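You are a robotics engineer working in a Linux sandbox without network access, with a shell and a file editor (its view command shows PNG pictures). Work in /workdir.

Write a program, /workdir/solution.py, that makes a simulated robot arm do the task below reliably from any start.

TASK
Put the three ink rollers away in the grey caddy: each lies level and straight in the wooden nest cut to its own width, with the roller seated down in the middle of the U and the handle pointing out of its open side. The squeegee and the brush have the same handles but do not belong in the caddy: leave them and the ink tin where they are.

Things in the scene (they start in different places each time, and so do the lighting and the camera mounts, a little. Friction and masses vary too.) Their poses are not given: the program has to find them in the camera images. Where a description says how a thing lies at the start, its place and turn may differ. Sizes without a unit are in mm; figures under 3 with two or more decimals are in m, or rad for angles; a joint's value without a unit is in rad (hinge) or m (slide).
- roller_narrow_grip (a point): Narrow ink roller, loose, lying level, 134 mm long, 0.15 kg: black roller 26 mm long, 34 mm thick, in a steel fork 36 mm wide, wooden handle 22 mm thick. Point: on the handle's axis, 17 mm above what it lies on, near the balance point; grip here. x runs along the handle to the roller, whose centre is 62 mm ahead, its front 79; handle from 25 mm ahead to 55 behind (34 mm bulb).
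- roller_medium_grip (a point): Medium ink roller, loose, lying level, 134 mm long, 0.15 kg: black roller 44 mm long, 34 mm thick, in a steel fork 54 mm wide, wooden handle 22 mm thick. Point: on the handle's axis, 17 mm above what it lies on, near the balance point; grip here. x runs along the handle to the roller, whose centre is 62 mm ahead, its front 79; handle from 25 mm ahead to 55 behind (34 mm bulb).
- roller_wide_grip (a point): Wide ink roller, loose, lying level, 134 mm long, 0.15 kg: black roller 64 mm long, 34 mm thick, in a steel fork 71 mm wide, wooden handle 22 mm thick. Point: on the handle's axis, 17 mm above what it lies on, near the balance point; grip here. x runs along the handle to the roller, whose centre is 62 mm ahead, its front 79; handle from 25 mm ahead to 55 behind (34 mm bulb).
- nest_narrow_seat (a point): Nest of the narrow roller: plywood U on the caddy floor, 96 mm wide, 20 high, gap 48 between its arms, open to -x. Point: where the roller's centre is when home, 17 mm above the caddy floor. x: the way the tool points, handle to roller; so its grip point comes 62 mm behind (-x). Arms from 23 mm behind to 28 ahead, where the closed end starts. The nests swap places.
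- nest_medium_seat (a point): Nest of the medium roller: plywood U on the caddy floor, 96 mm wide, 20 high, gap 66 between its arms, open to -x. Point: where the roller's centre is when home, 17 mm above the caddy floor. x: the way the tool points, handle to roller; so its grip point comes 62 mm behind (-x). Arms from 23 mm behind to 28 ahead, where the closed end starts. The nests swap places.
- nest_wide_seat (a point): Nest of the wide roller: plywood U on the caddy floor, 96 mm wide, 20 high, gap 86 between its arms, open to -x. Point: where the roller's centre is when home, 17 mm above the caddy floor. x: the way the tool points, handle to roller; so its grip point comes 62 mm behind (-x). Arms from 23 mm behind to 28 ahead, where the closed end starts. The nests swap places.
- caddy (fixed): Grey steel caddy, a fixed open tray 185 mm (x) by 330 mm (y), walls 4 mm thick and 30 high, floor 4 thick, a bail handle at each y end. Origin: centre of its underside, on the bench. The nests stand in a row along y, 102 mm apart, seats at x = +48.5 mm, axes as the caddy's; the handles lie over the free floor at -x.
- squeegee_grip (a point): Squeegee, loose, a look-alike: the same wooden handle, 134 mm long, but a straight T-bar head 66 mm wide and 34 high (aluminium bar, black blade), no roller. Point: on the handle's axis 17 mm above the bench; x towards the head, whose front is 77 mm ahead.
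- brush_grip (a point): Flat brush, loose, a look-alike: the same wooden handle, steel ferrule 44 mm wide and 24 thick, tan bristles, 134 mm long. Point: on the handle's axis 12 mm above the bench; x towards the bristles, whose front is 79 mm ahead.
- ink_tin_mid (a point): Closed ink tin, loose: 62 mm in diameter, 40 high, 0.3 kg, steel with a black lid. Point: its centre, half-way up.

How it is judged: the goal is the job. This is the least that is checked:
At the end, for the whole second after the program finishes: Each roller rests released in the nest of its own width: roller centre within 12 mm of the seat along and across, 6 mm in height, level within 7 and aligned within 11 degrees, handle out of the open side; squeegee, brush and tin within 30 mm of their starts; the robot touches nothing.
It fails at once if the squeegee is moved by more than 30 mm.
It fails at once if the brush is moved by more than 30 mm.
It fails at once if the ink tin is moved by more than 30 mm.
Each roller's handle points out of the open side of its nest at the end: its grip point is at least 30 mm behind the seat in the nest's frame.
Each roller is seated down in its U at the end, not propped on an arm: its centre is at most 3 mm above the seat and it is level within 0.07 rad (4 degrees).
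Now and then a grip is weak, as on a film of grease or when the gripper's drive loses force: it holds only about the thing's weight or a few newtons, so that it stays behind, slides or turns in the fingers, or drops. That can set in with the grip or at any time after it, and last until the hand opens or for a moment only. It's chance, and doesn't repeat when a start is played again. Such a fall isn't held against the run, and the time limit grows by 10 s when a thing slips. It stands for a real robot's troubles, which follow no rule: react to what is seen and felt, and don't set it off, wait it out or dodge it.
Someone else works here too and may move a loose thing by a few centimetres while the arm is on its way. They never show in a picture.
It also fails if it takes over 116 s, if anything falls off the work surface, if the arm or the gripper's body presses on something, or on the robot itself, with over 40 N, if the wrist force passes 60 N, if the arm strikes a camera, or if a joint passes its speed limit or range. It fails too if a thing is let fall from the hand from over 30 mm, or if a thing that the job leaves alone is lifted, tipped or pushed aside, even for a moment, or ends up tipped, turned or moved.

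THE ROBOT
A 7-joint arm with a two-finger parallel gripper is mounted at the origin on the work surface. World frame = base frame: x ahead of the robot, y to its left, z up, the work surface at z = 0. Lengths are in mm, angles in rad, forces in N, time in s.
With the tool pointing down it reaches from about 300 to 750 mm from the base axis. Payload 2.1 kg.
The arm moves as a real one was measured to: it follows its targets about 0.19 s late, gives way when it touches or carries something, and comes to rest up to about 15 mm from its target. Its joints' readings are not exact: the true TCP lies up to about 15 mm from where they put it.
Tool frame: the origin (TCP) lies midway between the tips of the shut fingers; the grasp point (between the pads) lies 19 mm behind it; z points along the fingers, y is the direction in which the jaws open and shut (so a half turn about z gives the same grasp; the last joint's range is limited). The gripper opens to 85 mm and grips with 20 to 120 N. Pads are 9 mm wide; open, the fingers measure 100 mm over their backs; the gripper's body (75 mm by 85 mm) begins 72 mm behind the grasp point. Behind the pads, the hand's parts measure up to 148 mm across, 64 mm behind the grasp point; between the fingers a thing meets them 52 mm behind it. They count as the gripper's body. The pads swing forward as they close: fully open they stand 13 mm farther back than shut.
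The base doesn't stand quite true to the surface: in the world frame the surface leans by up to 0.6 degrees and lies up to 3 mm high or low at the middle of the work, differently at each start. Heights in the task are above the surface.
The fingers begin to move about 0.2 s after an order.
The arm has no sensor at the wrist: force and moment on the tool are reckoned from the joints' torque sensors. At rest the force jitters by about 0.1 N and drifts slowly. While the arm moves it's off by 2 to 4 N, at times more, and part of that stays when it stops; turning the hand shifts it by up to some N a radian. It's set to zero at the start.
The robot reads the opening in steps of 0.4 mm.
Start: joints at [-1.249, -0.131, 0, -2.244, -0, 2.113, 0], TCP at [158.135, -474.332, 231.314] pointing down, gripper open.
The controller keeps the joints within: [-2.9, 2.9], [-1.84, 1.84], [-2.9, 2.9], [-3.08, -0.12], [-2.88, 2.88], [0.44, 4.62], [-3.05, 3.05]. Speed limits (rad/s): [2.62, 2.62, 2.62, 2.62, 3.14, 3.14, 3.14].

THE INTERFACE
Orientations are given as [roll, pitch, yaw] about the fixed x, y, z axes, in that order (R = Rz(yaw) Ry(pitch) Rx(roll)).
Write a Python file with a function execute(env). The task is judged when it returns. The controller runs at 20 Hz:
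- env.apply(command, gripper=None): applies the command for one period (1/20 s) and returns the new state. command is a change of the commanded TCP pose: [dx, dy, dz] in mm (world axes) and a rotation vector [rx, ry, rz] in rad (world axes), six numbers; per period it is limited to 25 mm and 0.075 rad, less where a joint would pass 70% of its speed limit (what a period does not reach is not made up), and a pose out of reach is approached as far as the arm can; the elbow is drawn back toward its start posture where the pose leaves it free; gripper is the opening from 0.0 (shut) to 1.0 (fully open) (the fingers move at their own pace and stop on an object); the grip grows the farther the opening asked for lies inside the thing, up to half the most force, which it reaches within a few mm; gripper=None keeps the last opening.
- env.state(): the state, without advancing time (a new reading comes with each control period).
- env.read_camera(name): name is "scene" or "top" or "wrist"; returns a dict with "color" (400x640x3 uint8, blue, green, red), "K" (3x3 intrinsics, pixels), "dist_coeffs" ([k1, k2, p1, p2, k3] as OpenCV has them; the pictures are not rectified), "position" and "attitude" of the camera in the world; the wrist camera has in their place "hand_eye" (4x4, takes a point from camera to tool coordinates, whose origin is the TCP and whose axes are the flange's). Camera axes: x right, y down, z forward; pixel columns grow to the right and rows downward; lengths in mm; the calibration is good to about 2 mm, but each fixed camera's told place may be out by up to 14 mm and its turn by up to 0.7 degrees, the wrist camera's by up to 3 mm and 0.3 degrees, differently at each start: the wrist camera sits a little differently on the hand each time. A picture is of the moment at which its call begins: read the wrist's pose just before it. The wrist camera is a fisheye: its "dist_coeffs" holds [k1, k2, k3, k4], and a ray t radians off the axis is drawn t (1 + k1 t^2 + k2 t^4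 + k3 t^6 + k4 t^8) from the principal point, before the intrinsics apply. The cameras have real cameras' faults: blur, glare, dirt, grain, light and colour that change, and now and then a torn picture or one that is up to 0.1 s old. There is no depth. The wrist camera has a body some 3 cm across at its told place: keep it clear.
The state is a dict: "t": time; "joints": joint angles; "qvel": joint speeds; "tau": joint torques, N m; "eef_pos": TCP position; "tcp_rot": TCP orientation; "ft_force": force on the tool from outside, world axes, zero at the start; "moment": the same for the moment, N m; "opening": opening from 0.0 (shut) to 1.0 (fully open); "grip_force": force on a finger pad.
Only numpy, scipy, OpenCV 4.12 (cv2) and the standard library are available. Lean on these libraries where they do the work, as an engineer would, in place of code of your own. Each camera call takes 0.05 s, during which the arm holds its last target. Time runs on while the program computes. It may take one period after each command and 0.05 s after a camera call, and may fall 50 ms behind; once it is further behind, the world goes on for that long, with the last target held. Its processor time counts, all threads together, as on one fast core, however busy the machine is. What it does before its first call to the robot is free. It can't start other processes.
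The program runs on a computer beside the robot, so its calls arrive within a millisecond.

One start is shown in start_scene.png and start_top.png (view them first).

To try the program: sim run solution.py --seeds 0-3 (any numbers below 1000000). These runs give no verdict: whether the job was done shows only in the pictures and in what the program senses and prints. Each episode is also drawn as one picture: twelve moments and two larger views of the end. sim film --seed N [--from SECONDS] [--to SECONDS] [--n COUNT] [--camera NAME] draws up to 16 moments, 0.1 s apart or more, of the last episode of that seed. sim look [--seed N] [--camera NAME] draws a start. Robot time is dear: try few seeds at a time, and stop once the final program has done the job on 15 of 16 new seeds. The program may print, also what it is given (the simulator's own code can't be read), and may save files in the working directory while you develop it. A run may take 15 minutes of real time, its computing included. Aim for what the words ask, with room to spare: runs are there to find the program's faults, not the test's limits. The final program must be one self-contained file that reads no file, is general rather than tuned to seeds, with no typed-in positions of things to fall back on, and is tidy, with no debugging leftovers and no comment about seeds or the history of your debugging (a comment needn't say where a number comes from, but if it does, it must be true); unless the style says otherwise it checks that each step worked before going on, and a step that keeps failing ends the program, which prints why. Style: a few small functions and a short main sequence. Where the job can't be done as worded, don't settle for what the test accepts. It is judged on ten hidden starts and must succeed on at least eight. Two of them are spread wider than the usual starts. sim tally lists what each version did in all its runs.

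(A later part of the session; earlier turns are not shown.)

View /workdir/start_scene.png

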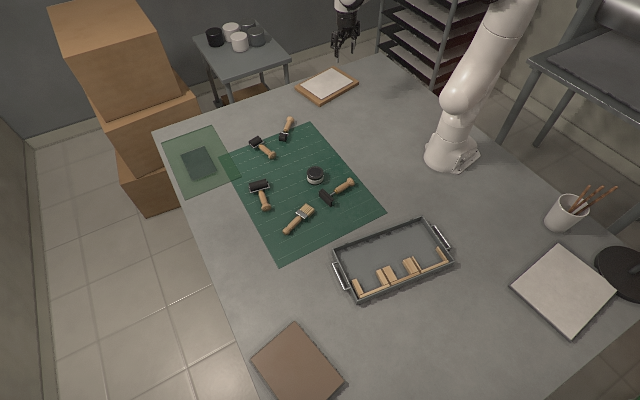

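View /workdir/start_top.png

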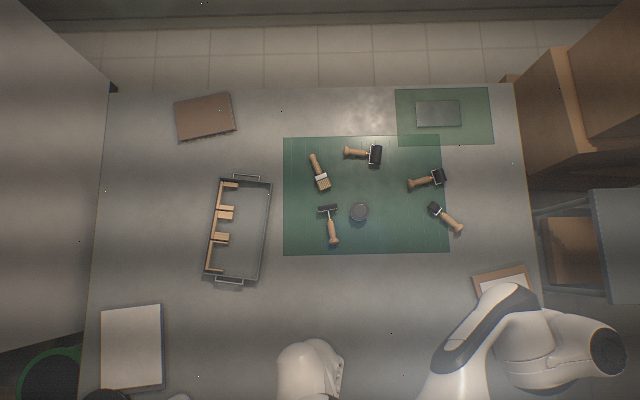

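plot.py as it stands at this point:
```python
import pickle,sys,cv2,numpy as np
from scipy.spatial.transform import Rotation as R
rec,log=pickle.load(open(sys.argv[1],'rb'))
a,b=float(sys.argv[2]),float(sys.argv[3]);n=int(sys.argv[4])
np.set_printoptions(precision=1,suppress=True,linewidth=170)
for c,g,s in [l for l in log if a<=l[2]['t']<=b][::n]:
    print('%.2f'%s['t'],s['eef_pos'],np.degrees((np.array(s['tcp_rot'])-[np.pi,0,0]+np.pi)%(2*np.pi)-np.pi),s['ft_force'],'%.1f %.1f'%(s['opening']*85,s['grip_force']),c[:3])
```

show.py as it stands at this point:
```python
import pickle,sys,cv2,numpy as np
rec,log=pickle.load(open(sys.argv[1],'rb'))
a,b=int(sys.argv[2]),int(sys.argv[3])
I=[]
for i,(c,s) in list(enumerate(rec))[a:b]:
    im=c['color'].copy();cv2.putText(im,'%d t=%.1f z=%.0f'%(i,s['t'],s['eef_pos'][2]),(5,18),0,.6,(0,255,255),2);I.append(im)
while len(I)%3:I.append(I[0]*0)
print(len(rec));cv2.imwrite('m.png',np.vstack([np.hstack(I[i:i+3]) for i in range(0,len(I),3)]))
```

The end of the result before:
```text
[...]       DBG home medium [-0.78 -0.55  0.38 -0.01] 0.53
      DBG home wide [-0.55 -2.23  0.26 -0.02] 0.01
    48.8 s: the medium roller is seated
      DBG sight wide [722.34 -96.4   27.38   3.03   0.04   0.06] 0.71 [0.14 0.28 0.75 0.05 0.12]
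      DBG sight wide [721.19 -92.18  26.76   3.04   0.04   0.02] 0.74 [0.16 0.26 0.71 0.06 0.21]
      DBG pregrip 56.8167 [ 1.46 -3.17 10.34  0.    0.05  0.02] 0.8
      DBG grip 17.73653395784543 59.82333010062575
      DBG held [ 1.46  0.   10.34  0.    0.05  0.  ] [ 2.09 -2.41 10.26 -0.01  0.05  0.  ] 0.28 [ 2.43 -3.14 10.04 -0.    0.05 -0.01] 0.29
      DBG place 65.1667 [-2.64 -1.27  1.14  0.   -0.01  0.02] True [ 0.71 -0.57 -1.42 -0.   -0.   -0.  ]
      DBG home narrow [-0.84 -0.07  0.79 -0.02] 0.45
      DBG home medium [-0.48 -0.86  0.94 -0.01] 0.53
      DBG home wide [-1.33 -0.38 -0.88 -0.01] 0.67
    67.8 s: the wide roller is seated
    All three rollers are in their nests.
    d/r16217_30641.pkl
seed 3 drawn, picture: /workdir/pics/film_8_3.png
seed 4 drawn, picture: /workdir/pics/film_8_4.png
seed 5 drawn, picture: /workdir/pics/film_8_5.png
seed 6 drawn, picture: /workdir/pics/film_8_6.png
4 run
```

View /workdir/pics/film_8_4.png

```bash
cd /workdir; python3 plot.py d/r16260_26991.pkl 12.7 15.2 1;python3 show.py d/r16260_26991.pkl 2 14; cp m.png m2.png; python3 show.py d/r16217_30641.pkl 2 20
```

View /workdir/m2.png

View /workdir/m.png

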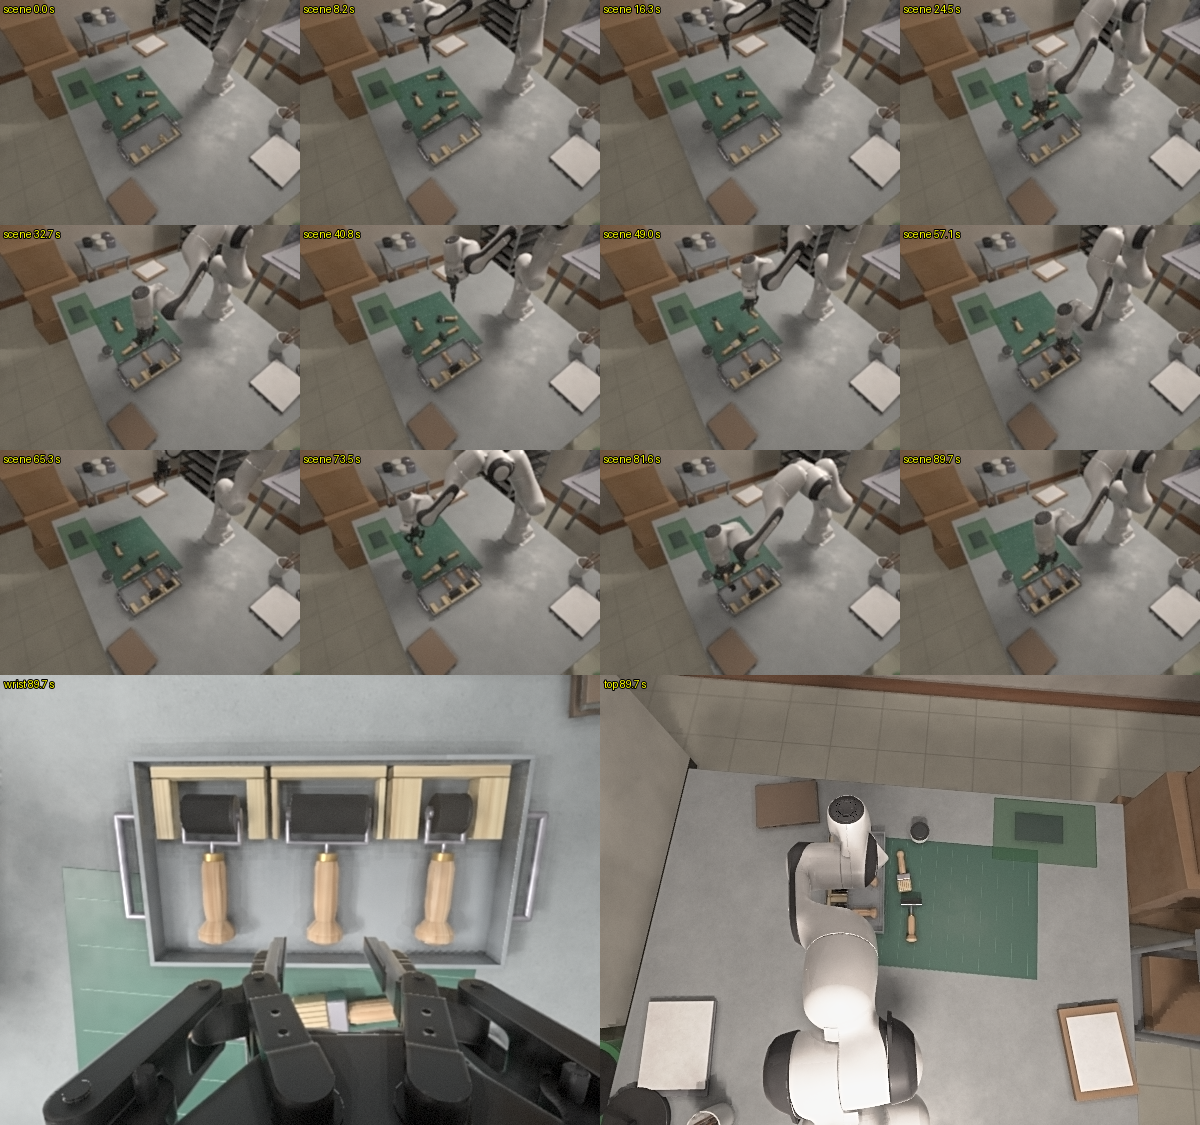

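```text
12.74 [ 442.8 -372.7   13.3] [  0.1  -0.1 -15.1] [3.5 0.2 1. ] 42.6 0.0 [0. 0. 0.]
12.79 [ 442.8 -372.7   13.3] [  0.1  -0.1 -15.1] [3.6 0.2 1. ] 42.6 0.0 [0. 0. 0.]
12.99 [ 442.9 -372.6   13.3] [  0.1  -0.1 -15.1] [3.5 0.1 1. ] 42.6 0.0 [0. 0. 0.]
13.04 [ 442.8 -372.6   13.3] [  0.1  -0.1 -15.1] [3.5 0.1 0.9] 42.6 0.0 [0. 0. 0.]
13.09 [ 442.9 -372.6   13.3] [  0.1  -0.1 -15.1] [3.4 0.1 1. ] 42.6 0.0 [0. 0. 0.]
13.14 [ 442.9 -372.6   13.3] [  0.1  -0.1 -15.1] [3.4 0.3 1.1] 42.6 0.0 [0. 0. 0.]
13.19 [ 442.9 -372.6   13.3] [  0.1  -0.1 -15.1] [3.4 0.2 1. ] 36.7 0.0 [0. 0. 0.]
13.24 [ 442.9 -372.6   13.3] [  0.1  -0.1 -15.1] [3.4 0.2 1.1] 29.2 0.0 [0. 0. 0.]
13.29 [ 443.  -372.5   13.3] [  0.1  -0.1 -15.1] [ 3.3 -0.5  1. ] 21.7 1.4 [0. 0. 0.]
13.34 [ 443.4 -372.8   13.7] [  0.1  -0.1 -15.1] [3.6 0.4 0.4] 18.1 59.0 [0. 0. 0.]
13.39 [ 443.4 -372.8   13.7] [  0.1  -0.1 -15.1] [3.8 0.4 1.1] 18.1 58.9 [0. 0. 0.]
13.44 [ 443.4 -372.8   13.7] [  0.1  -0.1 -15.1] [3.7 0.5 1.1] 18.1 58.9 [0. 0. 0.]
13.49 [ 443.4 -372.8   13.7] [  0.1  -0.1 -15.1] [3.5 0.5 1.4] 18.1 59.0 [0. 0. 0.]
13.54 [ 443.4 -372.9   13.7] [  0.1  -0.1 -15.1] [3.4 0.5 1.3] 18.1 58.9 [0. 0. 0.]
13.59 [ 443.4 -372.8   13.6] [  0.1  -0.1 -15.1] [3.5 0.8 2.2] 19.7 28.7 [-0.3  0.1  1. ]
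13.64 [ 443.4 -372.8   13.5] [  0.1  -0.1 -15.1] [3.7 0.7 1.5] 20.1 25.3 [-0.2  0.1  2.8]
13.69 [ 443.4 -372.8   13.5] [  0.1  -0.1 -15.1] [3.8 0.7 1.2] 20.1 24.7 [-0.2  0.1  4.4]
13.74 [ 443.4 -372.8   13.6] [  0.1  -0.1 -15.1] [3.5 0.9 0.6] 20.1 24.6 [-0.2  0.1  5.8]
13.79 [ 443.5 -373.    13.7] [  0.1  -0.2 -15.1] [ 3.6  0.9 -1. ] 20.1 24.4 [-0.2  0.1  7.1]
13.84 [ 443.9 -373.3   14.2] [  0.1  -0.2 -15. ] [ 3.9  0.9 -1.6] 20.1 24.3 [-0.2  0.1  8.1]
13.89 [ 444.7 -374.    15.6] [ -0.   -0.3 -15. ] [ 3.3  0.7 -2.5] 20.1 23.8 [-0.2  0.1  9.1]
13.94 [ 445.9 -375.1   18.5] [ -0.1  -0.6 -15. ] [ 3.9 -0.3 -3.1] 20.1 22.7 [-0.3  0.2  9.7]
13.99 [ 447.  -375.9   23.1] [ -0.2  -0.7 -15. ] [ 4.2 -0.8 -3.5] 20.1 20.8 [-0.5  0.4 10.1]
14.04 [ 447.8 -376.4   29.5] [ -0.2  -0.8 -14.9] [ 3.6 -0.8 -2.2] 20.1 15.2 [-0.6  0.5 10.1]
14.09 [ 448.7 -377.2   38.2] [ -0.3  -0.9 -14.9] [ 3.6 -1.1 -1.1] 10.6 0.0 [-0.7  0.5  9.7]
14.14 [ 449.4 -377.7   48.7] [ -0.2  -0.9 -14.9] [ 3.5 -1.4 -1.1] 0.8 0.0 [-0.8  0.6  8.8]
14.19 [ 449.8 -378.    60.1] [ -0.2  -0.9 -14.9] [ 3.8 -0.4 -1.5] 0.0 0.0 [0. 0. 0.]
14.24 [ 450.  -378.    71.8] [ -0.2  -0.9 -14.9] [ 4.1 -0.4 -1.1] 0.0 0.0 [0. 0. 0.]
14.29 [ 450.1 -378.    82.5] [ -0.2  -1.  -14.8] [ 3.6 -1.7  0.1] 0.0 0.0 [0. 0. 0.]
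14.34 [ 450.2 -378.    91.1] [ -0.3  -1.2 -14.8] [ 2.9 -0.7  0.6] 0.0 0.0 [0. 0. 0.]
14.39 [ 450.2 -378.1   97.2] [ -0.3  -1.3 -14.8] [ 3.2 -0.1  0.4] 5.9 0.0 [0. 0. 0.]
14.44 [ 450.2 -378.2  100.7] [ -0.4  -1.4 -14.8] [ 4.3 -0.5  0.4] 13.4 0.0 [0. 0. 0.]
14.49 [ 450.2 -378.3  102. ] [ -0.4  -1.5 -14.8] [3.9 0.  0.1] 20.9 0.0 [0. 0. 0.]
14.54 [ 450.  -378.3  101.9] [ -0.4  -1.4 -14.8] [ 4.2 -0.6 -0.3] 28.4 0.0 [0. 0. 0.]
14.59 [ 449.3 -377.8  101.2] [ -0.3  -1.3 -14.8] [ 4.3 -1.   0.2] 35.9 0.0 [0. 0. 0.]
14.64 [ 448.5 -377.2  100.3] [ -0.3  -1.2 -14.8] [ 4.1 -0.5  0.4] 41.8 0.0 [0. 0. 0.]
14.69 [ 447.8 -376.6   99.6] [ -0.3  -1.1 -14.8] [ 4.3 -0.6  0.3] 42.6 0.0 [-1.   0.8 -0.4]
14.74 [ 447.4 -376.3   99.2] [ -0.2  -1.1 -14.8] [ 4.1 -1.1  0.1] 42.6 0.0 [-0.8  0.6  1.4]
14.79 [ 447.  -376.    98.8] [ -0.2  -1.  -14.8] [ 4.3 -1.2  0.5] 42.6 0.0 [-0.6  0.4  2.6]
14.84 [ 446.7 -375.8   98.6] [ -0.2  -1.  -14.8] [ 4.2 -1.   0.6] 42.6 0.0 [-0.5  0.4  3.2]
14.89 [ 446.3 -375.5   98.5] [ -0.2  -0.9 -14.8] [ 4.3 -1.2  0.4] 42.6 0.0 [-0.4  0.3  3.4]
14.94 [ 445.8 -375.1   98.4] [ -0.2  -0.8 -14.8] [ 4.7 -1.9 -0.1] 42.6 0.0 [-0.4  0.3  3.2]
14.99 [ 445.  -374.5   98.8] [ -0.1  -0.6 -14.7] [ 4.4 -1.6 -0.3] 42.6 0.0 [-0.3  0.2  2.4]
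15.04 [ 444.3 -373.9   99.8] [ -0.   -0.5 -14.7] [ 4.4 -2.4 -0.7] 42.6 0.0 [-0.2  0.2  1.2]
15.09 [ 443.7 -373.4  101.6] [  0.   -0.4 -14.7] [ 4.2 -2.9 -1.1] 42.6 0.0 [ 0.2 -0.   1.4]
15.14 [ 443.2 -373.1  103.8] [  0.   -0.3 -14.7] [ 4.6 -2.1 -1.1] 42.6 0.0 [ 1.  -0.4  3. ]
15.19 [ 443.  -372.8  106.3] [  0.   -0.3 -14.7] [ 4.1 -1.1 -0.9] 42.6 0.0 [ 1.7 -0.6  4.4]
27
20
```

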